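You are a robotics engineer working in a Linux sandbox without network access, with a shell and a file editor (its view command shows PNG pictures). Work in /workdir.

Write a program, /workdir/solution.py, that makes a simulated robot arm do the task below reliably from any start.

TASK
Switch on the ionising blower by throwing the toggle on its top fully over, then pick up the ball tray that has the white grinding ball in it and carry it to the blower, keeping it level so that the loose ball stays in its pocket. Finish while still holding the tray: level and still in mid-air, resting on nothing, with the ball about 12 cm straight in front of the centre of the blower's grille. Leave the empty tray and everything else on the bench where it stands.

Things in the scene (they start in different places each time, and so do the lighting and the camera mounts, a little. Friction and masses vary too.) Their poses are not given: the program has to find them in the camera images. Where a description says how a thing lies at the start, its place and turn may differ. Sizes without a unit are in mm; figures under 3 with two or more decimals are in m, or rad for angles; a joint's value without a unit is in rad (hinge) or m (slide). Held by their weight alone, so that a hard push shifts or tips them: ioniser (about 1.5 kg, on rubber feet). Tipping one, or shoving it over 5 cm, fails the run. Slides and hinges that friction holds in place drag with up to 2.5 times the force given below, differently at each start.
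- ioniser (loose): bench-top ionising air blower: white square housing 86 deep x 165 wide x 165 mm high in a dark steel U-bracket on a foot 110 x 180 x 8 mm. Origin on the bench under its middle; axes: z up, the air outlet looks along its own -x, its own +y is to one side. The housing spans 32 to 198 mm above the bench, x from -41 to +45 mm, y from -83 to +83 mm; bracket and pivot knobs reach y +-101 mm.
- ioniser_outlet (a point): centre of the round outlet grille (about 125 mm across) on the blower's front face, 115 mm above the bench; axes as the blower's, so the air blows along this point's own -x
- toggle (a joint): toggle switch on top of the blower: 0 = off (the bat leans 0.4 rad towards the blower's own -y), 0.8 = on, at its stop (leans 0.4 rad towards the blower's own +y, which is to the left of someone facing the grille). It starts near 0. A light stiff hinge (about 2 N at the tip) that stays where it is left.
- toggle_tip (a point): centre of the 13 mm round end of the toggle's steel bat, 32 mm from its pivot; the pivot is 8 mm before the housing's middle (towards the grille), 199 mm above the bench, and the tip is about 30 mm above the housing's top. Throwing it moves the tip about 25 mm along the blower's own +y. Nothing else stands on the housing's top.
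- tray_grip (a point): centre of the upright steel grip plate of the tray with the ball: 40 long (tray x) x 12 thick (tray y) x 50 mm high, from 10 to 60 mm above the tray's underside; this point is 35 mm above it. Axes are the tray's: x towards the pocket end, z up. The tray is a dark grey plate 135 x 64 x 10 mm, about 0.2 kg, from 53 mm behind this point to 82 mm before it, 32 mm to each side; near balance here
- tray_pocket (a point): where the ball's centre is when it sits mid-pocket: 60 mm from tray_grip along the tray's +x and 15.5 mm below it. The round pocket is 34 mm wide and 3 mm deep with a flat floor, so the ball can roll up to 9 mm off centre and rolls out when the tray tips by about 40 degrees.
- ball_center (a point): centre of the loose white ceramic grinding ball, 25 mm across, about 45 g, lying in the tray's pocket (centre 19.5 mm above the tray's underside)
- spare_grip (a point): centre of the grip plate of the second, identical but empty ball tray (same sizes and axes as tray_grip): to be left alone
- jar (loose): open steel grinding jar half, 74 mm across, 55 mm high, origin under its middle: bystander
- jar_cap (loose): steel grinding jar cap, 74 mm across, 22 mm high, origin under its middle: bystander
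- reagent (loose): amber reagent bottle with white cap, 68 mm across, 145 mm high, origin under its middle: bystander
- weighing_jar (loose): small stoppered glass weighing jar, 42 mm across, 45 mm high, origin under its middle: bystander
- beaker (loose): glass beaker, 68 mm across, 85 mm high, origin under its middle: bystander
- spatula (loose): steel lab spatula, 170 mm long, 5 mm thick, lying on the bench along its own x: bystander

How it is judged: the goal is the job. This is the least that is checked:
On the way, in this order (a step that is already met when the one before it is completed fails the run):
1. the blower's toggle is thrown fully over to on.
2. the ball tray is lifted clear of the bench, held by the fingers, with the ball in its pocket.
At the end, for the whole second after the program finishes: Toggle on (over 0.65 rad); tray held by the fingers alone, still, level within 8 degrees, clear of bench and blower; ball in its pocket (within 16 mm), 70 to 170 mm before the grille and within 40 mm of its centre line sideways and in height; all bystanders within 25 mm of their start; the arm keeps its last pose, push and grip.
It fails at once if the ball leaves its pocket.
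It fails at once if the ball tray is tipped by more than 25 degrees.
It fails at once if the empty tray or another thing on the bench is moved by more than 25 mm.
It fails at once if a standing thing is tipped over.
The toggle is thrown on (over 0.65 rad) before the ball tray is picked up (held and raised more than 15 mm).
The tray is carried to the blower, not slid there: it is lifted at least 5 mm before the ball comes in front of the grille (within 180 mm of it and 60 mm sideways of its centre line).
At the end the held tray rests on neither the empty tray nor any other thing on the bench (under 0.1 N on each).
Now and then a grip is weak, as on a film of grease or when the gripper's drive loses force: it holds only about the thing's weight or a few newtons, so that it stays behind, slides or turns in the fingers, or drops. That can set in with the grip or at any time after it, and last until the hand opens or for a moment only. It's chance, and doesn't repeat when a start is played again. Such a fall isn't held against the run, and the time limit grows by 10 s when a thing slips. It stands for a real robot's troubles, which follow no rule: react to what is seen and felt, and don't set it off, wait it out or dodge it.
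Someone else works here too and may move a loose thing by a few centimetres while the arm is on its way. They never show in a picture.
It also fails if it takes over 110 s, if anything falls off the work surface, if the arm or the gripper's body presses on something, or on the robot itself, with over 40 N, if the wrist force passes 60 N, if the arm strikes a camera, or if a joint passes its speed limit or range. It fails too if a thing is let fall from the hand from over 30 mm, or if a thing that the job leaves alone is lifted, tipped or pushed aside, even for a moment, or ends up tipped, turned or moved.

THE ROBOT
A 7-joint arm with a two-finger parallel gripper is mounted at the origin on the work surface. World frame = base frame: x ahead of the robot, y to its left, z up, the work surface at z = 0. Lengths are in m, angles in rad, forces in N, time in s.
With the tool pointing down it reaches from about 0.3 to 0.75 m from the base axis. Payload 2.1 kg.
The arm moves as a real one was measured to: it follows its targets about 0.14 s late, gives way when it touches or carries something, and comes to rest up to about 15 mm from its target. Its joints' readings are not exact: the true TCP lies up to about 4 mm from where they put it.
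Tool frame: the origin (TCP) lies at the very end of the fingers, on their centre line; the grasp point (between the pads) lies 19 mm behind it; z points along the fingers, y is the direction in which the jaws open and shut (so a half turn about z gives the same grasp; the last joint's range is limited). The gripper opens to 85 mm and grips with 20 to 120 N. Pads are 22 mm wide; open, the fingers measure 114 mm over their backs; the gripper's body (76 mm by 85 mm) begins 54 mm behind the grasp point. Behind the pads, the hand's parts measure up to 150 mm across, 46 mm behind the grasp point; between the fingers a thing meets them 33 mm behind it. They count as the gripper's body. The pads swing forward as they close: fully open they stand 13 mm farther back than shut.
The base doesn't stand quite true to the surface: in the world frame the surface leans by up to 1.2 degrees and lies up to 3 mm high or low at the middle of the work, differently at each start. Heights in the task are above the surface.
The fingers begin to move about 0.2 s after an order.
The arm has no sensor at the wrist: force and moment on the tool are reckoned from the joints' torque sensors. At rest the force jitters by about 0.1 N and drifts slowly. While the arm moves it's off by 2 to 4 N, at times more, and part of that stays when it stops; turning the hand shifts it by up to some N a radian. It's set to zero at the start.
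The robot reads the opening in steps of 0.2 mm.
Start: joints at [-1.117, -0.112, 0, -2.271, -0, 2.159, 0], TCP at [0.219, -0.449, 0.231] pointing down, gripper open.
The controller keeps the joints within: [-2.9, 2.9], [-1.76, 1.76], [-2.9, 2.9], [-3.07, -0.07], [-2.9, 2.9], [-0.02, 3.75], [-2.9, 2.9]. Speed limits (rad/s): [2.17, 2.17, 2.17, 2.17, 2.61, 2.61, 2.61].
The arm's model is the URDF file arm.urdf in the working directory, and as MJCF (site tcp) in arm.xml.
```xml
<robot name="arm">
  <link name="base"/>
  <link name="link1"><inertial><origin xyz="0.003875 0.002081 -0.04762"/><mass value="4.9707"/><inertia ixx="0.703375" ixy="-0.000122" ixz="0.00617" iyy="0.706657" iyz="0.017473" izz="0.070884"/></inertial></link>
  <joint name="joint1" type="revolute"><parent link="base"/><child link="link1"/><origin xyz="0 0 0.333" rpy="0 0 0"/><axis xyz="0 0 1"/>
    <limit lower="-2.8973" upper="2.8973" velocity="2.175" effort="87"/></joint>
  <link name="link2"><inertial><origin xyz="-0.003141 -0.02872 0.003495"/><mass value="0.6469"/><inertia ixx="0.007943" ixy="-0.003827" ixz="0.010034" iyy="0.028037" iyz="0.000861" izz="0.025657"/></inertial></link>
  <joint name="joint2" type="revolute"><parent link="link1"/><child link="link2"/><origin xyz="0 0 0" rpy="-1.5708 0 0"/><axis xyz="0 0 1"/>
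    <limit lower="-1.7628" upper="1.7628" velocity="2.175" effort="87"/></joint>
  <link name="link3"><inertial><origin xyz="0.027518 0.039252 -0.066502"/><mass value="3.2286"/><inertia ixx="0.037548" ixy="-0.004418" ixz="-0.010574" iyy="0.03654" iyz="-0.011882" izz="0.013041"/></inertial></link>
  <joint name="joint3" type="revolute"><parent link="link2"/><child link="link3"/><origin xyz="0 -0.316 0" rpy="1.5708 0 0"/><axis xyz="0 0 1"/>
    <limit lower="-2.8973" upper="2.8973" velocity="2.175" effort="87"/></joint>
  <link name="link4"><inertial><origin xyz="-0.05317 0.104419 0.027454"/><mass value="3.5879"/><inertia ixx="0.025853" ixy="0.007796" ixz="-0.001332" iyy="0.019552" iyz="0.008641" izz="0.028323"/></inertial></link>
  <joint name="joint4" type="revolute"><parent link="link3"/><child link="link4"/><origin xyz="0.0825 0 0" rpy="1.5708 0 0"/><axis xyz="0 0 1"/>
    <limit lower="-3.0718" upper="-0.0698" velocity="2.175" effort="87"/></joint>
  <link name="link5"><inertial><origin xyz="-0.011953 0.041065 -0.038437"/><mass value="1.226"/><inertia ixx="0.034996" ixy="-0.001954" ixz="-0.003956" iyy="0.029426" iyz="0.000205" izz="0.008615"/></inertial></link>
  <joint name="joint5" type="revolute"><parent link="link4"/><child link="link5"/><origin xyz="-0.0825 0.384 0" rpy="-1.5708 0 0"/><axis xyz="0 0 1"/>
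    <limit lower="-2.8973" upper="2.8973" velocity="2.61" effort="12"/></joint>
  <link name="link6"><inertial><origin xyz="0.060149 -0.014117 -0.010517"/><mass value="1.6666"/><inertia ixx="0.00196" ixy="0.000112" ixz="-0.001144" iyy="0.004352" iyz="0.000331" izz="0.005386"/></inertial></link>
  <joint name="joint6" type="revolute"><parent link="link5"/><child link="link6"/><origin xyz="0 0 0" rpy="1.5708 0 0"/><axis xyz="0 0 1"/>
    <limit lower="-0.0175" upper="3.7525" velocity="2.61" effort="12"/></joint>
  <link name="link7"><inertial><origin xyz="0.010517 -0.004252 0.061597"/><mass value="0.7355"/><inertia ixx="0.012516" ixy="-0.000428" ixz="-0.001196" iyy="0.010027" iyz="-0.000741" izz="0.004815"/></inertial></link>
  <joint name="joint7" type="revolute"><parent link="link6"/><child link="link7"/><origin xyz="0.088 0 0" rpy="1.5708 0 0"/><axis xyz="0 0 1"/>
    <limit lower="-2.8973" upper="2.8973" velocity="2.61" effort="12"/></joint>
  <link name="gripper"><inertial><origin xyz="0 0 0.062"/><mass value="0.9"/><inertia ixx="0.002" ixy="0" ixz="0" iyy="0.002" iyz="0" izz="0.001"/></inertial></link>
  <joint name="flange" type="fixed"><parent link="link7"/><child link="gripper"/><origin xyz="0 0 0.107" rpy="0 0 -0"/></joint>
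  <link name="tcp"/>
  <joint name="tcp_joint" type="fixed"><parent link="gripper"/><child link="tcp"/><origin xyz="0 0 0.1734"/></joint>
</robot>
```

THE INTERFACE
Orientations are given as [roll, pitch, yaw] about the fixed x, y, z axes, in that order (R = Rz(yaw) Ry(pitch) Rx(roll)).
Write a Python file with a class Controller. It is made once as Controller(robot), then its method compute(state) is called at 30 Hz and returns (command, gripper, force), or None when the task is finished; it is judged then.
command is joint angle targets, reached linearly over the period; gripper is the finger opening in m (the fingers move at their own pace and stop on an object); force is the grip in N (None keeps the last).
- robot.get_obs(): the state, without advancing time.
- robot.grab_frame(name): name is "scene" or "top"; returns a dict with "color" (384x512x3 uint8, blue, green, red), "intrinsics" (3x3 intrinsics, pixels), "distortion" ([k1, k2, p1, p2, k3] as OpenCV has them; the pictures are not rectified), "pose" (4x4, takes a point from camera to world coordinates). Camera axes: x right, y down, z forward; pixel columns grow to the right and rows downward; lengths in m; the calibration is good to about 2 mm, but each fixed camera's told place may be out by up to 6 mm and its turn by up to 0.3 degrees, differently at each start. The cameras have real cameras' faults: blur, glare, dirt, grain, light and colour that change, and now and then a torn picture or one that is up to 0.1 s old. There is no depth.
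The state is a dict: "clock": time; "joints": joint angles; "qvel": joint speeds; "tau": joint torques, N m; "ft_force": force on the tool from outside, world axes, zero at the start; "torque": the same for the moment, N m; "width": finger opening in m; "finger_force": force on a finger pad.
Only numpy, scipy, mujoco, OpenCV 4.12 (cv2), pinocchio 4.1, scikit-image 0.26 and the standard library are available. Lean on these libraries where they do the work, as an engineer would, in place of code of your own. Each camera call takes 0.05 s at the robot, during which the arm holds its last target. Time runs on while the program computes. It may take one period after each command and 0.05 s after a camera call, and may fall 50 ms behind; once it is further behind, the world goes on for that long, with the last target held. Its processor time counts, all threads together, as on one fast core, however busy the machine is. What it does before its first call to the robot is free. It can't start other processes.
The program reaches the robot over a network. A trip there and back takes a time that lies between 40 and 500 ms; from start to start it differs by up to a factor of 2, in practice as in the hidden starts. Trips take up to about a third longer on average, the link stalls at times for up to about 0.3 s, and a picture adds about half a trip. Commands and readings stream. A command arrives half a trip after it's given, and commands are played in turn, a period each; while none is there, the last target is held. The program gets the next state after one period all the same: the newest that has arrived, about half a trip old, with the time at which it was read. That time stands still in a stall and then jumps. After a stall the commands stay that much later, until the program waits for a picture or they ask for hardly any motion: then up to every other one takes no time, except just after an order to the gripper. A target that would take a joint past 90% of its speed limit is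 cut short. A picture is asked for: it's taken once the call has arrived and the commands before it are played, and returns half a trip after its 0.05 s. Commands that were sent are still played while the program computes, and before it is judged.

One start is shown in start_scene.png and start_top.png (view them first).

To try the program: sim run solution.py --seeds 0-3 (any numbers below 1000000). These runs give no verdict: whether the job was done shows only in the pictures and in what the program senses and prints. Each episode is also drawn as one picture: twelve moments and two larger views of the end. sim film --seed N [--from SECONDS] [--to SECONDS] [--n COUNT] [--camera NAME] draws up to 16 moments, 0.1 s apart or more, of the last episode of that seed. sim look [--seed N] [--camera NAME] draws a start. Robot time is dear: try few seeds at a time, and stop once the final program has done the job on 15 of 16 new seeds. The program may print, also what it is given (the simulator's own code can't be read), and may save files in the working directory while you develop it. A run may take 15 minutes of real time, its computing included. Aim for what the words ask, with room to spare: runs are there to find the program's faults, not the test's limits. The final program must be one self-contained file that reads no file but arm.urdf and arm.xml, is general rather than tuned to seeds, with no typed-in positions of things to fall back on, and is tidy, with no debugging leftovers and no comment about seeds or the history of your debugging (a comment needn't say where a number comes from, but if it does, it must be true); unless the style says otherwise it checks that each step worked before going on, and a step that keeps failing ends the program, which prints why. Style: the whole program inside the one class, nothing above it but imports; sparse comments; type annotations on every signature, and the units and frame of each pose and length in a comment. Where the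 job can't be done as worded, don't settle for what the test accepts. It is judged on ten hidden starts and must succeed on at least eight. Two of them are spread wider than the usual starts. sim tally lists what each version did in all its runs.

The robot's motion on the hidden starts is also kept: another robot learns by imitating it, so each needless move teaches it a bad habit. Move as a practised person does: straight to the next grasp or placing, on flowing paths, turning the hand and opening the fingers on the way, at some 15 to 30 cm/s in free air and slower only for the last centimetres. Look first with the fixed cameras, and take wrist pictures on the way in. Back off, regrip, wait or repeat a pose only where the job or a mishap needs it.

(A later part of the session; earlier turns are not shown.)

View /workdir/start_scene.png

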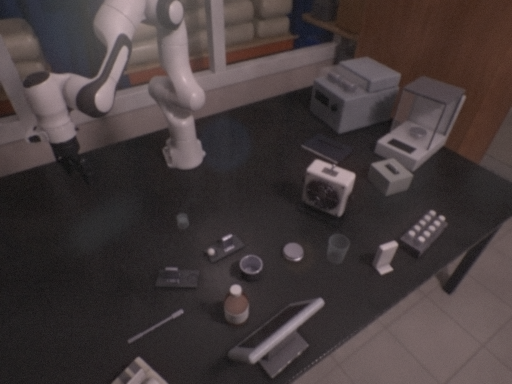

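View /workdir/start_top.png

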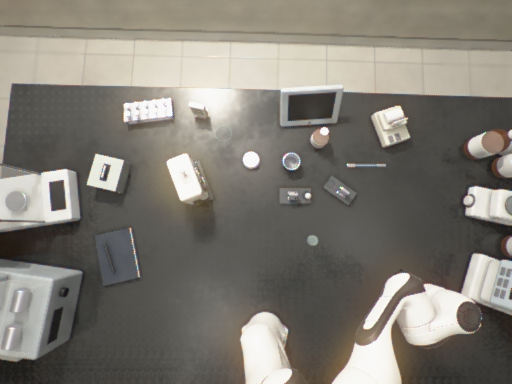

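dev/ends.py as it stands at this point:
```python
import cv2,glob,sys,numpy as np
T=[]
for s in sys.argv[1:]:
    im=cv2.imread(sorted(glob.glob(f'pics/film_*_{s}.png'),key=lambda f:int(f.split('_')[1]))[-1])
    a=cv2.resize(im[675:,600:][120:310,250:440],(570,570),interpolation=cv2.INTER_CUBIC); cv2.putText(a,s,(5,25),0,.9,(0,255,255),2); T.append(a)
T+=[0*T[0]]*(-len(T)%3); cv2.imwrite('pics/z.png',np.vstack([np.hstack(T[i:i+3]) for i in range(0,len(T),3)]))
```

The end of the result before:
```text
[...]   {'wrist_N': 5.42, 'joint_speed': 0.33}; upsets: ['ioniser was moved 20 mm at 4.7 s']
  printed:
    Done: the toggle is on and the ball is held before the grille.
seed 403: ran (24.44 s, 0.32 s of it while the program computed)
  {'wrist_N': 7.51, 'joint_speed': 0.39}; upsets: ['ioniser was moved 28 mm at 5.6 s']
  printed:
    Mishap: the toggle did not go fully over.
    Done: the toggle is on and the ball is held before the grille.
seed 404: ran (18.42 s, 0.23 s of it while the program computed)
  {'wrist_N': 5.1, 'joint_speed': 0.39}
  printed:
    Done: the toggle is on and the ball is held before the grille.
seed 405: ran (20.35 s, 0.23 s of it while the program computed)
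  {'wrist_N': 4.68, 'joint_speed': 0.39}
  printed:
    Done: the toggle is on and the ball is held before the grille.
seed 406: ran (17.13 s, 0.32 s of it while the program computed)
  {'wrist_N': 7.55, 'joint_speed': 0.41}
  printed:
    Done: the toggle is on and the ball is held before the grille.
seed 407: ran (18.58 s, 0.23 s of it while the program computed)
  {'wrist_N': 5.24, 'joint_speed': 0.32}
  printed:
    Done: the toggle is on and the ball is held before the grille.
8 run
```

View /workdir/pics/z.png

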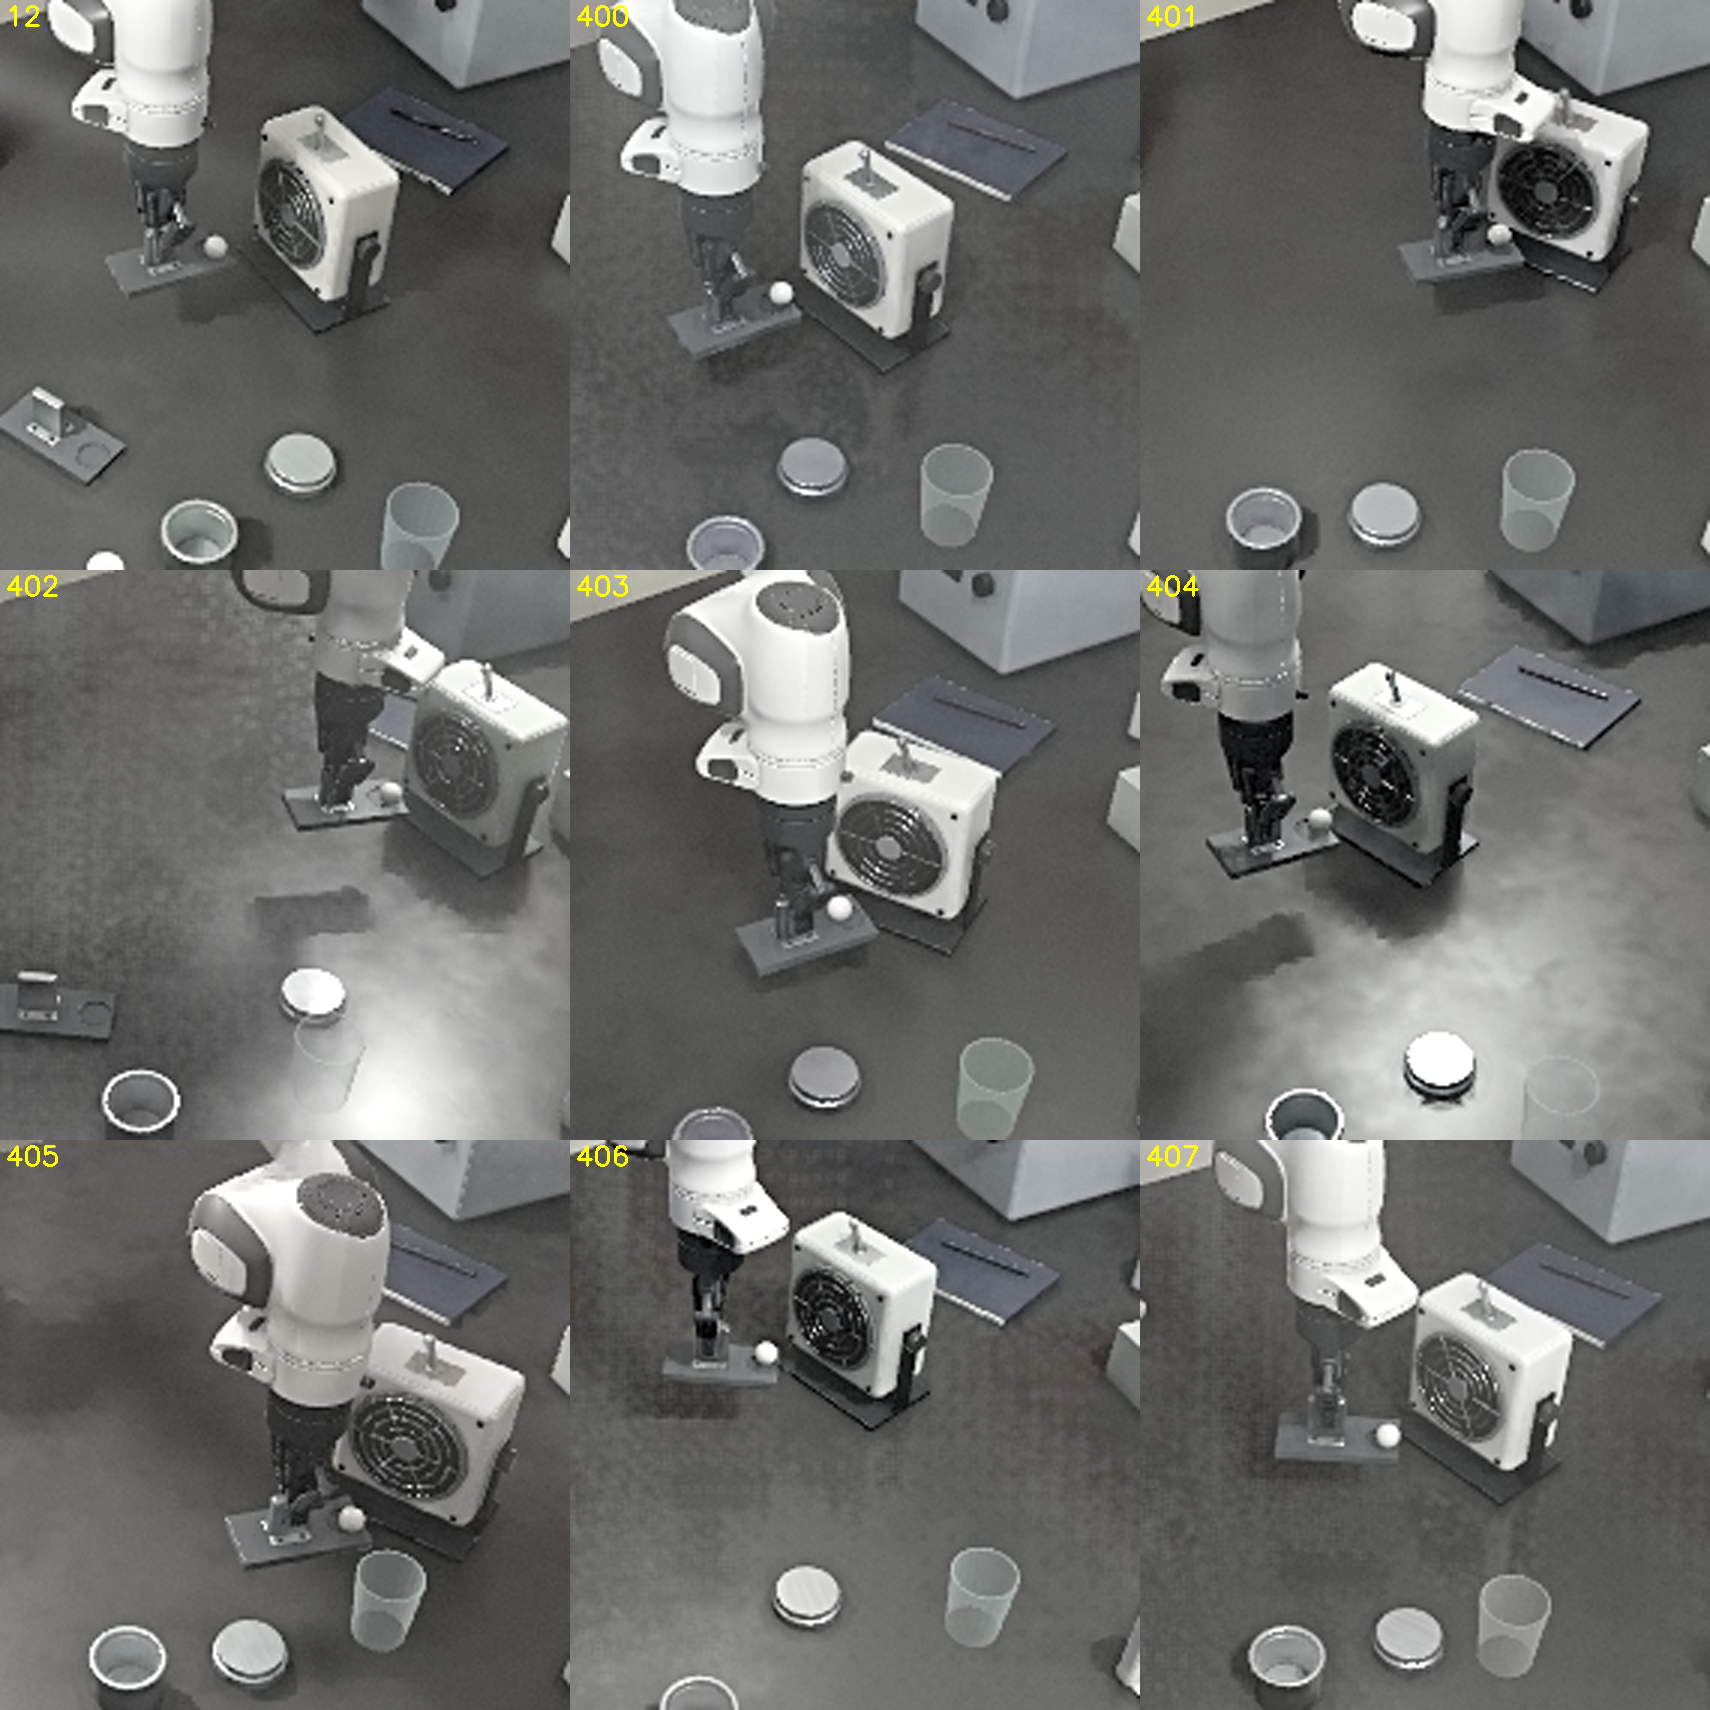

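```bash
cd /workdir; sim run solution.py --seeds 408-415 --film | sed 's/peaks (.*): //' | grep -v drawn; python dev/ends.py 40{8,9} 41{0..5}; sim tally solution.py | tail -4
```

```text
seed 408: ran (18.86 s, 0.22 s of it while the program computed)
  {'wrist_N': 5.46, 'joint_speed': 0.37}; upsets: ['ioniser was moved 26 mm at 3.8 s']
  printed:
    Done: the toggle is on and the ball is held before the grille.
seed 409: ran (19.82 s, 0.24 s of it while the program computed)
  {'wrist_N': 4.14, 'joint_speed': 0.37}
  printed:
    Done: the toggle is on and the ball is held before the grille.
seed 410: ran (18.12 s, 0.28 s of it while the program computed)
  {'wrist_N': 5.15, 'joint_speed': 0.35}
  printed:
    Done: the toggle is on and the ball is held before the grille.
seed 411: ran (20.52 s, 0.2 s of it while the program computed)
  {'wrist_N': 4.6, 'joint_speed': 0.34}
  printed:
    Done: the toggle is on and the ball is held before the grille.
seed 412: ran (19.42 s, 0.25 s of it while the program computed)
  {'wrist_N': 5.01, 'joint_speed': 0.35}
  printed:
    Done: the toggle is on and the ball is held before the grille.
seed 413: ran (20.02 s, 0.17 s of it while the program computed)
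  {'wrist_N': 5.21, 'joint_speed': 0.34}
  printed:
    Done: the toggle is on and the ball is held before the grille.
seed 414: ran (20.53 s, 0.32 s of it while the program computed)
  {'wrist_N': 5.27, 'joint_speed': 0.39}
  printed:
    Done: the toggle is on and the ball is held before the grille.
seed 415: ran (20.97 s, 0.28 s of it while the program computed)
  {'wrist_N': 5.03, 'joint_speed': 0.34}
  printed:
    Done: the toggle is on and the ball is held before the grille.
8 run
version 22, dev/t.py: 1 runs, on seeds 31; peak wrist force 6 N, highest fall 0 mm, largest shift of a thing to be left alone 0 mm
version 23, solution.py: 8 runs, on seeds 300-307; peak wrist force 9 N, highest fall 1 mm, largest shift of a thing to be left alone 0 mm
version 24, dev/t.py: 1 runs, on seeds 12; peak wrist force 7 N, highest fall 0 mm, largest shift of a thing to be left alone 0 mm
version 25, solution.py as it stands: 16 runs, on seeds 400-415; peak wrist force 8 N, highest fall 1 mm, largest shift of a thing to be left alone 0 mm
```

View /workdir/pics/z.png

```bash
cd /workdir; wc -l solution.py; cat solution.py | head -c 29000
```

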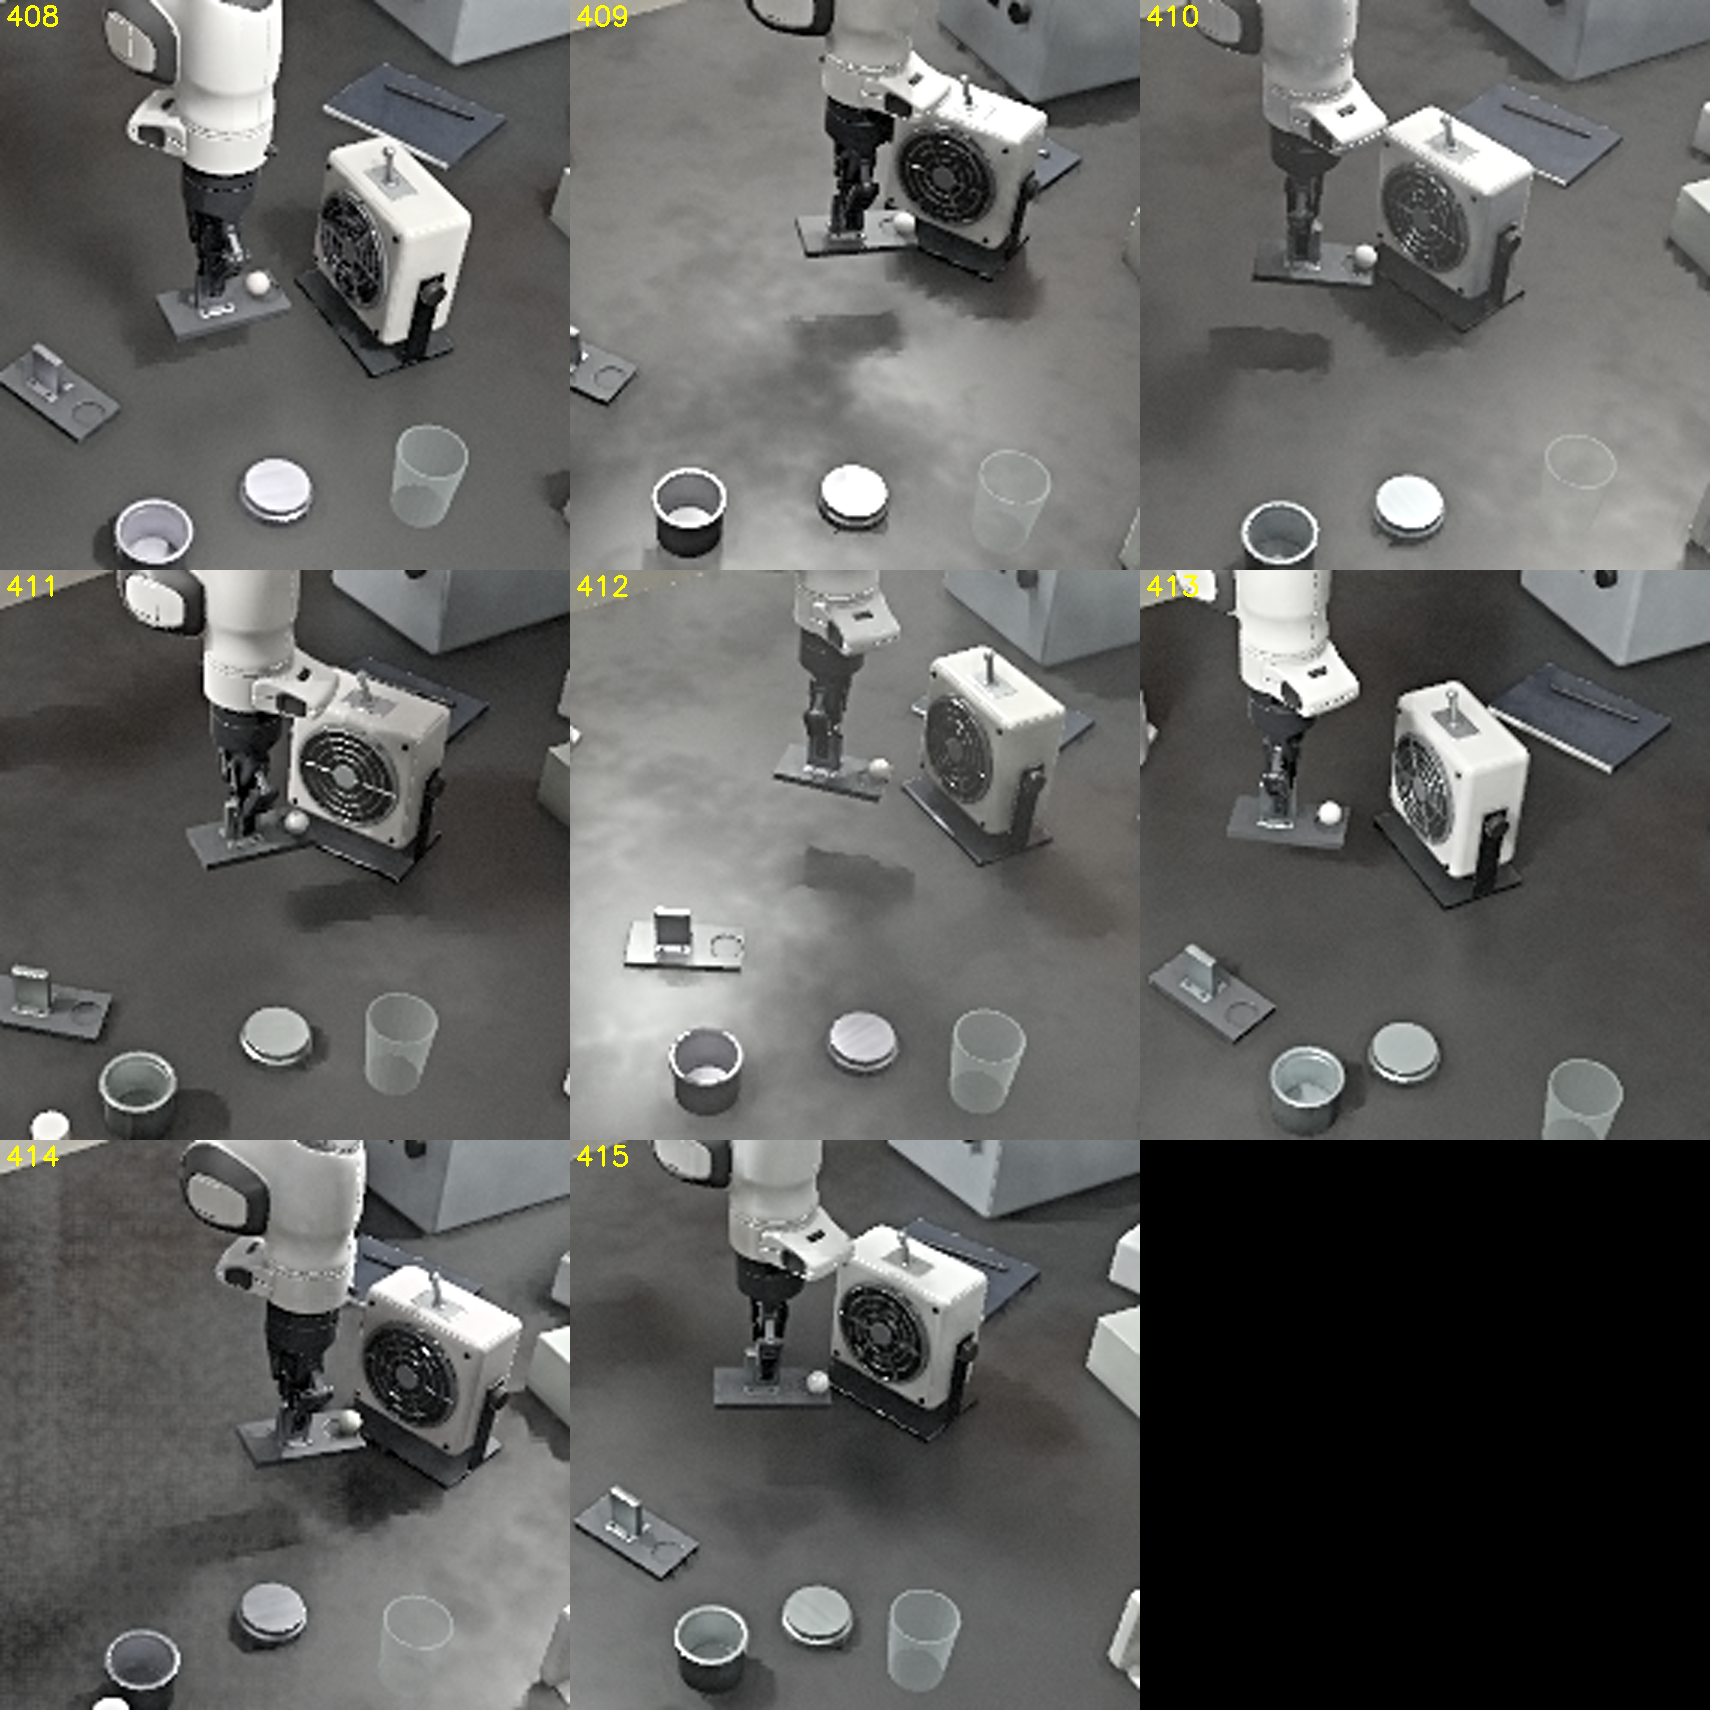

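```text
676 solution.py
from collections.abc import Callable, Generator, Iterator
from typing import Any

import cv2
import mujoco
import numpy as np
from scipy.interpolate import BSpline
from scipy.ndimage import maximum_filter, uniform_filter1d
from scipy.spatial.transform import Rotation


class Controller:
    """Throws the blower's toggle, then holds the ball tray in front of its grille.

    Units are m, rad, s and N throughout. Each step is a generator that yields once a period.
    A thing's pose is [x, y, z, yaw] in the world frame. The blower's frame is on the bench under
    its middle, the tray's is on its underside below the grip plate.
    A hand pose is [x, y, z, yaw, lean] of the TCP in the world frame, fingers down; lean turns
    the hand about its own x axis.
    """

    PERIOD = 1 / 30  # s
    ATTEMPTS = 4

    # Points in the blower's frame, m.
    PIVOT = np.array([-0.008, 0.0, 0.199])
    GRILLE = np.array([-0.041, 0.0, 0.115])
    BALL_GOAL = GRILLE + [-0.120, 0.0, 0.004]  # a shade high, for room under the tray
    PUSH_HOVER = np.array([-0.010, -0.062, 0.251])  # TCP, clear above the bat
    PUSH_TOUCH = np.array([-0.010, -0.040, 0.217])  # TCP, a finger's back against the bat's end
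    PUSH_SHIFTS = np.array([[0, 0, 0], [0, 0, -0.006], [0.009, 0, -0.004], [-0.009, 0, -0.004]])  # aim of each try
    THROW = 0.025  # m, the tip's travel along the blower's y
    PUSH_LEAN = 0.35  # rad, keeps the finger on the bat's end and off its shaft
    TOUCH_FORCE = 0.3  # N

    # Points in the tray's frame, m.
    GRIP = np.array([0.0, 0.0, 0.035])
    BALL = np.array([0.060, 0.0, 0.0195])
    GRASP = np.array([0.0, 0.0, 0.021])  # TCP
    GRASP_HOVER = np.array([0.0, 0.0, 0.095])  # TCP, leaves the tray in the scene camera's view
    TRAY_WEIGHT = 2.4  # N

    # Finger openings, m, and grip, N.
    PUSH_WIDTH = 0.006
    OPEN_WIDTH = 0.050
    PLATE_WIDTH = 0.012
    GRIP_FORCE = 60.0
    FIRM_FORCE = 10.0

    # The arm's servo: springs at the flange (N/m, N m/rad) and joints (N m/rad), losses in N m.
    FLANGE_SPRING = np.diag([400.0, 400.0, 400.0, 15.0, 15.0, 15.0])
    JOINT_SPRING = np.diag([40.0, 30.0, 50.0, 25.0, 35.0, 25.0, 10.0])
    JOINT_FRICTION = np.array([1.05, 1.15, 0.45, 0.72, 1.0, 0.48, 0.32])
    JOINT_LOAD = np.array([0.0, -1.25, 0.0, 0.75, 0.03, 0.03, 0.12])
    WRIST_RANGE = 2.7  # rad, the part of joint 7's range that plans may use
    ELBOW_LIMIT = -0.55  # rad, joint 4 with the arm all but stretched

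    class Failure(Exception):
        """A step that cannot be completed."""

    def __init__(self, robot: Any) -> None:
        cv2.setNumThreads(1)
        self.robot = robot
        self.model = mujoco.MjModel.from_xml_path("arm.xml")
        self.data = mujoco.MjData(self.model)
        self.state: dict = {}
        self.joints = np.zeros(7)  # rad, wanted
        self.hand = np.zeros(5)  # hand pose, wanted
        self.stride = np.zeros(5)  # its change over the last period
        self.sliding = np.zeros(7)  # each joint's latest direction, -1 to 1
        self.lead = np.zeros(7)  # rad, command minus wanted joints
        self.width = 0.085  # m
        self.payload = 0.0  # N
        self.last_held = np.zeros(2)  # m, world x and y of the TCP when it last had the tray
        self.steps = self._job()

    def compute(self, state: dict) -> tuple[np.ndarray, float, float] | None:
        self.state, before = state, self.hand
        if self._on_plate():
            self.last_held = self._tcp(state["joints"])[0][:2]
        try:
            next(self.steps)
        except StopIteration:
            return None
        except self.Failure as failure:
            print(f"Stopped: {failure}")
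            return None
        self.stride = self.hand - before
        return self._command(), self.width, self.GRIP_FORCE

    # The job

    def _job(self) -> Iterator[None]:
        self.joints = np.array(self.state["joints"])
        position, rotation = self._tcp(self.joints)
        self.hand = np.r_[position, np.arctan2(rotation[1, 0], rotation[0, 0]), 0.0]
        blower, tray, amber = self._survey()
        yield from self._switch_on(blower, tray)
        for attempt in range(self.ATTEMPTS):
            if attempt:
                yield from self._seek(tray, blower)
            if (yield from self._reach(tray, blower)) and (yield from self._deliver(tray, blower, amber)):
                print("Done: the toggle is on and the ball is held before the grille.")
                return
        raise self.Failure("the tray could not be picked up and carried")

    def _switch_on(self, blower: dict, tray: dict) -> Iterator[None]:
        """Throws the toggle with the back of a finger and goes on to above the tray."""
        bearing = np.arctan2(blower["pose"][1], blower["pose"][0])
        turns = round((bearing - blower["pose"][3]) / np.pi)
        lean = self.PUSH_LEAN if turns % 2 else -self.PUSH_LEAN

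        def hand_at(point: np.ndarray) -> np.ndarray:
            return np.r_[self._place(blower["pose"], point)[0], blower["pose"][3] + turns * np.pi, lean]

        met = np.full(2, np.inf)  # m, blower's y of the TCP just before and after it first met the bat
        self.width, retreat = self.PUSH_WIDTH, []
        for attempt, shift in enumerate(self.PUSH_SHIFTS):
            yield from self._move([*retreat, hand_at(self.PUSH_HOVER)])
            stood = blower["pose"][:3]
            if not any(self._follow(blower, self._look("scene")) for _ in range(3)):
                raise self.Failure("the blower is no longer to be seen")
            if attempt:
                met = np.minimum(met + self._local(blower["pose"], stood)[1], self.PUSH_TOUCH[1] + 0.006)
            start = self.PUSH_TOUCH + shift - [0.0, 0.013, 0.0]
            yield from self._move([hand_at(start - [0, 0.010, 0]), hand_at(start)], speed=0.12, end_speed=0.03)
            met, left = yield from self._push(blower["pose"], met)

            back = self._local(blower["pose"], self.hand[:3]) + [0.0, -0.028, 0.003]
            retreat = [hand_at(back), hand_at(back + [0, 0, 0.04])]
            if left - met[0] > self.THROW - 0.005:
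                if (yield from self._leave(blower["pose"], retreat, self._hover(tray, blower), left, met[0])):
                    return
                retreat = []
            print("Mishap: the toggle did not go fully over.")
        raise self.Failure("the toggle could not be thrown")

    def _push(self, pose: np.ndarray, met: np.ndarray) -> Generator[None, None, tuple[np.ndarray, float]]:
        """Pushes along the blower's y until the toggle's stop is felt.

        Returns the TCP's y in the blower's frame (m) in the readings just before and after the bat
        was first met, earlier pushes included, and at the last touch.
        """
        direction = np.r_[self._turn(pose[3])[:, 1], 0.0, 0.0]
        touches: list[tuple[float, float]] = []
        free, left, speed = self._feel(pose)[0][1], -np.inf, 0.03  # m, m, m/s
        while True:
            (_, y, _), force = self._feel(pose)
            if force > self.TOUCH_FORCE:
                met, left = np.minimum(met, [free, y]), y
                touches.append((y, force))
            else:
                free = y
            drag = max((felt for at, felt in touches if y - 0.008 < at < y - 0.002), default=min(force, 3.0))
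            at_stop = left - met[0] > self.THROW - 0.005 and force > drag + 0.7
            # The arm gives way, so its target has to run past the stop; it creeps from there.
            origin = met.mean() if np.isfinite(met[0]) else self.PUSH_TOUCH[1] + 0.003
            goal = origin + self.THROW + drag / self.FLANGE_SPRING[0, 0]
            remaining = goal - self._local(pose, self.hand[:3])[1]
            if at_stop or left - met[1] > self.THROW + 0.005 or remaining < -0.014 or force > 9.0:
                return met, left
            speed += 0.3 * (np.clip(remaining / 0.2, 0.007, 0.03) - speed)
            self.hand = self.hand + direction * speed * self.PERIOD
            yield

    def _leave(self, pose: np.ndarray, retreat: list[np.ndarray], hover: np.ndarray, left: float,
               met: float) -> Generator[None, None, bool]:
        """Goes by the retreat's hand poses to the hover, unless the bat is felt to have stayed short.

        left and met are the TCP's y in the blower's frame (m) at the last touch and before the first.
        """
        clear = retreat[-1]
        away = (hover - clear)[:2] / np.linalg.norm((hover - clear)[:2])
        beyond = np.r_[clear[:2] + 0.16 * away, clear[2], np.nan, 0.0]
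        onward = self._move([*retreat, beyond, hover + [0, 0, 0.06, 0, 0], hover])
        # The bat stays where the finger last touches it on the way back.
        for _ in onward:
            yield
            place, force = self._feel(pose)
            if force > self.TOUCH_FORCE:
                left = place[1]
            elif pose[2] + place[2] > clear[2] - 0.02:
                break
        if left - met < self.THROW - 0.0035:
            yield from self._brake()
            return False
        self.width = self.OPEN_WIDTH
        yield from onward
        return True

    def _feel(self, pose: np.ndarray) -> tuple[np.ndarray, float]:
        """The TCP in a thing's frame (m), and the force on one finger (N); the reading is a mean of two."""
        return self._local(pose, self._tcp(self.state["joints"])[0]), 2 * self.state["finger_force"]

    def _reach(self, tray: dict, blower: dict) -> Generator[None, None, bool]:
        """From above the tray, lowers the open fingers to either side of its grip plate."""
        view = self._look("scene")
        self._follow(blower, view)
        if not (self._follow(tray, view) or self._follow(tray, self._look("scene"))):
            print("Mishap: the tray is not where it was.")
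            tray["lost_at"] = tray["pose"][:2]
            return False
        yaw = self._nearest(tray["pose"][3], self.hand[3], np.pi)
        grasp = np.r_[self._place(tray["pose"], self.GRASP)[0], yaw, 0.0]
        above = np.r_[self._place(tray["pose"], self.GRASP_HOVER)[0], yaw, 0.0]
        shifted = np.linalg.norm(above[:2] - self.hand[:2]) > 0.005
        for _ in self._move([above, (above + grasp) / 2, grasp] if shifted else [grasp], speed=0.10):
            yield
            if self.state["finger_force"] > 1.0:
                print("Mishap: a finger met something on the way down.")
                return False
        return True

    def _deliver(self, tray: dict, blower: dict, amber: np.ndarray) -> Generator[None, None, bool]:
        """Grips the tray and presents it, gripping anew if it is held badly; False if it is lost."""
        grasp = self.hand.copy()
        for tries_left in reversed(range(self.ATTEMPTS)):
            yield from self._close()
            if not self._on_plate():
                print("Mishap: the fingers missed the grip plate.")
                return False
            if self._firm():
                self.payload = self.TRAY_WEIGHT
                if (yield from self._present(tray, blower, amber)):
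                    return True
                if self._on_plate() and tries_left:
                    print("Mishap: the tray is held badly; putting it back to grip it anew.")
                    yield from self._put_back(grasp, amber)
                if not self._on_plate():
                    print("Mishap: the tray slipped out of the fingers.")
                    if np.linalg.norm(self.last_held - grasp[:2]) > 0.02:
                        tray["lost_at"] = self.last_held
                    return False
            else:
                print("Mishap: the grip is weak.")
            if tries_left:
                self.width, self.payload = self.OPEN_WIDTH, 0.0
                yield from self._pause(2.0, lambda: self.state["width"] > self.PLATE_WIDTH + 0.008)
        raise self.Failure("the fingers keep failing to hold the tray firm and level")

    def _present(self, tray: dict, blower: dict, amber: np.ndarray) -> Generator[None, None, bool]:
        """Carries the gripped tray to the grille; True once it is seen there, level and steady."""
        turn = self._plan_turn(tray["pose"], blower, self.hand[3])[1]
        heading, yaw = tray["pose"][3] + turn, self.hand[3] + turn

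        def goal(sag: float) -> np.ndarray:
            ball = self._place(blower["pose"], self.BALL_GOAL)[0]
            return np.r_[ball + self._turn(heading) @ (self.GRASP - self.BALL) + [0, 0, sag], yaw, 0.0]

        path, known_sag = self._carry_path(self.hand, goal(0.0), amber), 0.0
        for _ in range(self.ATTEMPTS):
            yield from self._carry(path, self._firm)
            if not self._firm():
                return False
            if np.linalg.norm(self.hand - path[-1]) > 0.002:
                print("Mishap: the grip weakened for a moment.")
                path = self._carry_path(self.hand, path[-1], amber)
                continue
            yield from self._pause(0.25)
            view = self._look("scene")
            sag, level, ball_seen = self._inspect(view, tray, heading)
            self._follow(blower, view)
            self.state = self.robot.get_obs()
            still_sliding = known_sag and sag > known_sag + 0.005
            if not self._firm() or not level or still_sliding:
                return False
            known_sag = known_sag or (sag if sag > 0.012 else 0.0)
            path = [goal(known_sag)]
            if ball_seen and np.linalg.norm(path[0][:3] - self.hand[:3]) < 0.010:
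                return True
        raise self.Failure("the ball could not be seen in its pocket before the grille")

    def _put_back(self, grasp: np.ndarray, amber: np.ndarray) -> Iterator[None]:
        """Returns to the hand pose of the grasp, the last part slowly since the tray may hang low."""
        above = grasp + [0, 0, 0.045, 0, 0]
        if np.linalg.norm(self.hand[:2] - grasp[:2]) > 0.015:
            yield from self._carry(self._carry_path(self.hand, above, amber), self._on_plate)
        else:
            # The fingers may have slid off the plate's top, which only readings that have caught up can tell.
            yield from self._pause(1.2, self._arrived)
            yield from self._pause(0.15)
        if self._on_plate():
            yield from self._carry([above, grasp] if self.hand[2] > above[2] else [grasp], self._on_plate, 0.08)
            yield from self._pause(0.2)

    def _carry(self, path: list[np.ndarray], held: Callable[[], bool], speed: float = 0.22) -> Iterator[None]:
        """Moves gently enough for the loose ball (speed in m/s), and stops early if the hold fails."""
        for _ in self._move(path, speed, acceleration=0.45):
            yield
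            if not held():
                yield from self._brake()
                return

    def _close(self) -> Iterator[None]:
        self.width = 0.0
        yield from self._pause(2.2, lambda: self._firm() or self.state["width"] < self.PLATE_WIDTH / 2)

    def _arrived(self) -> bool:
        return bool(np.linalg.norm(self._tcp(self.state["joints"])[0] - self.hand[:3]) < 0.006)

    def _on_plate(self) -> bool:
        return abs(self.state["width"] - self.PLATE_WIDTH) < 0.004

    def _firm(self) -> bool:
        return self._on_plate() and self.state["finger_force"] > self.FIRM_FORCE

    def _seek(self, tray: dict, blower: dict) -> Iterator[None]:
        """Goes back to above the tray with open fingers, first looking for it if it is lost."""
        self.width, self.payload = self.OPEN_WIDTH, 0.0
        if self.hand[2] < self.GRASP_HOVER[2] - 0.02:
            yield from self._pause(0.4)
        if tray["lost_at"] is None:
            yaw = self._nearest(tray["pose"][3], self.hand[3], np.pi)
            yield from self._move([np.r_[self._place(tray["pose"], self.GRASP_HOVER)[0], yaw, 0.0]])
            return
        # Swing away from the blower, out of the top camera's view.
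        x, y = tray["lost_at"]
        bearing = max(np.arctan2(y, x) - 0.75, -1.3)
        swing = bearing - np.arctan2(self.hand[1], self.hand[0])
        aside = np.r_[0.45 * np.cos(bearing), 0.45 * np.sin(bearing), 0.25, self.hand[3] + swing, 0.0]
        yield from self._move([np.r_[self.hand[:2], aside[2], self.hand[3:]], aside])
        found = self._survey()[1]
        if np.linalg.norm(found["pose"][:2] - [x, y]) > 0.12 or found["match"] < 0.7 * tray["match"]:
            raise self.Failure("the tray is not to be seen with the ball in its pocket")
        tray.update(found)
        hover = self._hover(tray, blower)
        yield from self._move([hover + [0, 0, 0.10, 0, 0], hover])

    def _carry_path(self, start: np.ndarray, end: np.ndarray, amber: np.ndarray) -> list[np.ndarray]:
        """Hand poses up, across and down to the end, above whatever stands on the way."""
        line = np.linspace(start[:2], end[:2], 30)
        near_bottle = (np.linalg.norm(line[:, None] - amber[None], axis=2) < 0.13).any()
        height = self.GRASP[2] + (0.170 if near_bottle else 0.110)
        up, down = np.r_[start[:2], height, start[3:]], np.r_[end[:2], height, end[3:]]
        across = (down - up) * 0.09 / max(np.linalg.norm(end[:2] - start[:2]), 0.22)
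        rise = [(2 * start + up) / 3, up] if height - start[2] > 0.03 else []
        fall = [down, (down + 2 * end) / 3] if height - end[2] > 0.03 else []
        return [*rise, up + across, down - across, *fall, end]

    def _hover(self, tray: dict, blower: dict) -> np.ndarray:
        """The hand pose above the tray that needs the least turning overall."""
        pose = tray["pose"]
        bearing = np.arctan2(pose[1], pose[0])
        yaws = self._nearest(pose[3], bearing, np.pi) + np.pi * np.array([-1, 0, 1])
        costs = [abs(bearing - yaw - self.joints[6]) + self._plan_turn(pose, blower, yaw)[0]
                 + 100 * max(abs(bearing - yaw) - self.WRIST_RANGE, 0) for yaw in yaws]
        return np.r_[self._place(pose, self.GRASP_HOVER)[0], yaws[np.argmin(costs)], 0.0]

    def _plan_turn(self, pose: np.ndarray, blower: dict, yaw: float) -> tuple[float, float]:
        """Cost and angle (rad) of the turn that leaves the ball towards the blower and in sight."""
        ball = self._place(blower["pose"], self.BALL_GOAL)[0]
        skew = np.tile(np.linspace(-0.8, 0.8, 17), 3)
        turns = self._nearest(blower["pose"][3] - pose[3], 0.0, 2 * np.pi) + skew
        turns += np.repeat([-2 * np.pi, 0.0, 2 * np.pi], 17)
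        heading = np.c_[np.cos(pose[3] + turns), np.sin(pose[3] + turns)]
        hand = ball[:2] - self.BALL[0] * heading
        wrist = np.arctan2(hand[:, 1], hand[:, 0]) - yaw - turns
        sight = blower["eye"][:2] - ball[:2]
        hidden = np.maximum(-heading @ sight / np.linalg.norm(sight) - 0.5, 0)
        costs = abs(turns) + 0.5 * abs(skew) + 20 * hidden + 100 * np.maximum(abs(wrist) - self.WRIST_RANGE, 0)
        return float(costs.min()), float(turns[costs.argmin()])

    # Motion

    def _move(self, poses: list[np.ndarray], speed: float = 0.29, end_speed: float = 0.0,
              acceleration: float = 0.7) -> Iterator[None]:
        """Follows a smooth curve shaped by the hand poses to the last one (m/s, m/s^2); a NaN yaw is filled in."""
        points = np.array([self.hand, *poses])
        along = np.r_[0, np.cumsum(np.linalg.norm(np.diff(points[:, :3], axis=0), axis=1) + 1e-6)]
        known = ~np.isnan(points[:, 3])
        points[:, 3] = np.interp(along, along[known], points[known, 3])
        degree = min(2, len(poses))
        knots = np.r_[[0] * degree, np.linspace(0, 1, len(points) - degree + 1), [1] * degree]
        curve = BSpline(knots, points, degree)(np.linspace(0, 1, 201))

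        # The fastest joint's turning counts as travel, at 0.22 m a radian.
        joints = [self.joints]
        for hand in curve[5::5]:
            joints.append(self._solve(hand, joints[-1]))
            if joints[-1][3] > self.ELBOW_LIMIT or np.linalg.norm(self._tcp(joints[-1])[0] - hand[:3]) > 0.003:
                raise self.Failure("the next place is out of the arm's reach")
        turning = 0.22 * np.repeat(np.abs(np.diff(joints, axis=0)).max(axis=1) / 5, 5)
        step = np.diff(curve[:, :3], axis=0)
        length = np.maximum(np.linalg.norm(step, axis=1), turning) + 1e-9
        course = step / np.linalg.norm(step, axis=1, keepdims=True).clip(1e-9)
        bend = np.linalg.norm(np.diff(course, axis=0), axis=1) / length[1:]
        limit = np.r_[0.0, np.minimum(speed, np.sqrt(1.5 * acceleration / (bend + 1e-6))), end_speed]
        distance = np.r_[0, np.cumsum(length)]
        reach = limit ** 2 + 2 * acceleration * np.abs(distance[:, None] - distance)
        pace = np.sqrt(reach.min(axis=1))
        times = np.r_[0, np.cumsum(2 * length / (pace[1:] + pace[:-1]))]

        ticks = np.arange(-1, times[-1] / self.PERIOD + (0 if end_speed else 3)) * self.PERIOD
        path = np.column_stack([np.interp(ticks, times, column) for column in curve.T])
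        for hand in uniform_filter1d(path, 5, axis=0, mode="nearest"):
            self.hand = hand
            yield

    def _brake(self) -> Iterator[None]:
        """Brings a move that was broken off gently to rest."""
        for step in np.linspace(self.stride, 0 * self.stride, 10)[1:]:
            self.hand = self.hand + step
            yield

    def _pause(self, seconds: float, until: Callable[[], bool] | None = None) -> Iterator[None]:
        for _ in range(round(seconds / self.PERIOD)):
            yield
            if until and until():
                return

    def _solve(self, hand: np.ndarray, joints: np.ndarray) -> np.ndarray:
        """Joint angles for a hand pose, from nearby ones, with the arm's twist drawn towards zero."""
        wanted = Rotation.from_euler("xz", [np.pi + hand[4], hand[3]]).as_matrix()
        jacobian = np.zeros((6, 7))
        for _ in range(2):
            position, rotation = self._tcp(joints)
            mujoco.mj_jacSite(self.model, self.data, jacobian[:3], jacobian[3:], self.model.site("tcp").id)
            error = np.r_[hand[:3] - position, cv2.Rodrigues(wanted @ rotation.T)[0].ravel()]
            relax = -0.05 * joints * [0, 0, 1, 0, 1, 0, 0]
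            joints = joints + relax + np.linalg.pinv(jacobian) @ (error - jacobian @ relax)
        return joints

    def _command(self) -> np.ndarray:
        """Joint targets for the wanted hand pose, led by what friction and load will take away."""
        joints = self._solve(self.hand, self.joints)
        self.sliding = np.clip(self.sliding + (joints - self.joints) / 0.002, -1, 1)
        self.joints = joints

        jacobian = np.zeros((6, 7))
        mujoco.mj_jacBody(self.model, self.data, jacobian[:3], jacobian[3:], self.model.body("gripper").id)
        spring = jacobian.T @ self.FLANGE_SPRING @ jacobian + self.JOINT_SPRING
        torque = self.JOINT_FRICTION * self.sliding + self.JOINT_LOAD + jacobian[2] * self.payload
        self.lead += 0.3 * (np.linalg.solve(spring, torque) - self.lead)
        return np.clip(joints + self.lead, *(self.model.jnt_range + [0.03, -0.03]).T)

    def _tcp(self, joints: np.ndarray) -> tuple[np.ndarray, np.ndarray]:
        """The TCP's position (m) and rotation in the world frame."""
        self.data.qpos[:] = joints
        mujoco.mj_kinematics(self.model, self.data)
        mujoco.mj_comPos(self.model, self.data)
        site = self.data.site("tcp")
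        return site.xpos.copy(), site.xmat.reshape(3, 3).copy()

    # Geometry

    @staticmethod
    def _turn(yaw: float) -> np.ndarray:
        return Rotation.from_euler("z", yaw).as_matrix()

    @staticmethod
    def _nearest(angle: float, to: float, period: float) -> float:
        return angle + period * round((to - angle) / period)

    @staticmethod
    def _place(poses: np.ndarray, points: np.ndarray) -> np.ndarray:
        """Points of a thing (m, its own frame) in the world frame, for one pose or many."""
        poses = poses[..., None, :]
        cos, sin = np.cos(poses[..., 3]), np.sin(poses[..., 3])
        x, y, z = np.atleast_2d(points).T
        return np.stack([cos * x - sin * y, sin * x + cos * y, z + 0 * cos], axis=-1) + poses[..., :3]

    def _local(self, pose: np.ndarray, point: np.ndarray) -> np.ndarray:
        """A world point (m) in a thing's own frame."""
        return (point - pose[:3]) @ self._turn(pose[3])

    # Vision

    def _look(self, camera: str) -> dict:
        view = dict(self.robot.grab_frame(camera))
        grey = cv2.GaussianBlur(view["color"].astype(np.float32).mean(axis=2), (0, 0), 0.7)
        view["grey"] = grey
        view["noise"] = 1.0 + 2.0 * float(np.median(np.abs(grey[::3, 3::3] - grey[::3, :-3:3])))
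        view["eye"] = view["pose"][:3, 3]
        return view

    def _survey(self) -> tuple[dict, dict, np.ndarray]:
        """The blower, the ball tray and the bottle's places (x, y in m, world), from both cameras."""
        for _ in range(self.ATTEMPTS):
            top, scene = self._look("top"), self._look("scene")
            blower = self._locate(top, scene, self._blower_edges, self._blower_guesses(top), self.PIVOT, [6.0, 0.5])
            tray = self._locate(top, scene, self._tray_edges, self._tray_guesses(top), self.GRIP, [3.0, 1.8, 2.0])
            if blower and tray:
                return blower, tray, self._amber_places(top, scene)
        raise self.Failure(f"the {'tray with the ball in it' if blower else 'blower'} was not found in the pictures")

    def _locate(self, top: dict, scene: dict, edges: Callable, guesses: list[np.ndarray], point: np.ndarray,
                least: list[float]) -> dict | None:
        """The best guess whose outlines score at least so much; a point of it (m, own frame) is triangulated."""
        fits = []
        for guess in guesses:
            above, top_parts = self._fit(top, edges, guess, 0.012, 0.16)
            aside, scene_parts = self._fit(scene, edges, above, 0.028, 0.08)
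            parts = top_parts + scene_parts
            if (parts > least).all():
                fits.append((parts.sum() + parts[-1], above, aside, scene_parts.sum()))
        if not fits:
            return None
        match, above, aside, scene_match = max(fits, key=lambda fit: fit[0])
        # Least squares over both lines of sight and the point's known height above the bench.
        normal = np.diag([0.0, 0.0, 1.0])
        target = normal @ point
        for view, pose in ((top, above), (scene, aside)):
            seen = self._place(pose, point)[0]
            ray = (seen - view["eye"]) / np.linalg.norm(seen - view["eye"])
            across = np.eye(3) - np.outer(ray, ray)
            normal, target = normal + across, target + across @ seen
        pose = np.r_[np.linalg.solve(normal, target) - self._turn(above[3]) @ point, above[3]]
        # "offset" takes a pose to where the scene camera, with its own errors, sees it.
        return {"pose": pose, "offset": aside - pose, "edges": edges, "match": match,
                "scene_match": scene_match, "eye": scene["eye"], "lost_at": None}

    def _follow(self, thing: dict, view: dict) -> bool:
        """Finds a thing again in a scene picture, and updates its pose if it has been moved."""
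        expected = thing["pose"] + thing["offset"]
        stayed = self._fit(view, thing["edges"], expected, 0.0, 0.0)[1].sum()
        seen, parts = self._fit(view, thing["edges"], expected, 0.056, 0.32)
        if parts.sum() < 0.6 * thing["scene_match"]:
            return False
        if stayed < 0.85 * parts.sum():
            thing["pose"] = seen - thing["offset"]
        return True

    def _inspect(self, view: dict, tray: dict, heading: float) -> tuple[float, bool, bool]:
        """How far the held tray has sunk in the fingers (m), whether it is level and has its ball."""
        pose = np.r_[self.hand[:3] - self.GRASP + tray["offset"][:3], heading]
        points, weights = self._edge_model(view, self._held_tray_edges, pose)
        sight = view["eye"] - pose[:3]
        side = np.array([-sight[1], sight[0], 0.0, 0.0]) / np.linalg.norm(sight[:2])
        shifts, sags = np.meshgrid(np.arange(-11, 12) * 0.002, np.arange(-8, 21) * 0.002)
        poses = pose + np.outer(shifts, side) - np.outer(sags, [0, 0, 1, 0])
        pitches = np.arange(-12, 13) * 0.035
        tilted = [Rotation.from_euler("y", pitch).apply(points - self.GRIP) + self.GRIP for pitch in pitches]
        parts = np.array([self._contrast(view, model, weights, poses) for model in tilted])
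        *rims, wall, ball = parts.transpose(2, 0, 1).reshape(-1, len(pitches), *sags.shape)
        ball = maximum_filter(ball, (1, 7, 9))  # it rolls about in its pocket
        # A stretch of rim in the hand's shadow may be darker than the bench.
        scores = sum(np.maximum(rim, -0.5 * rim) for rim in rims) + np.maximum(wall, 0) + ball
        best = np.unravel_index(scores.argmax(), scores.shape)
        level = scores.max() - scores[abs(pitches) < 0.08].max() < 0.2
        return floa
```

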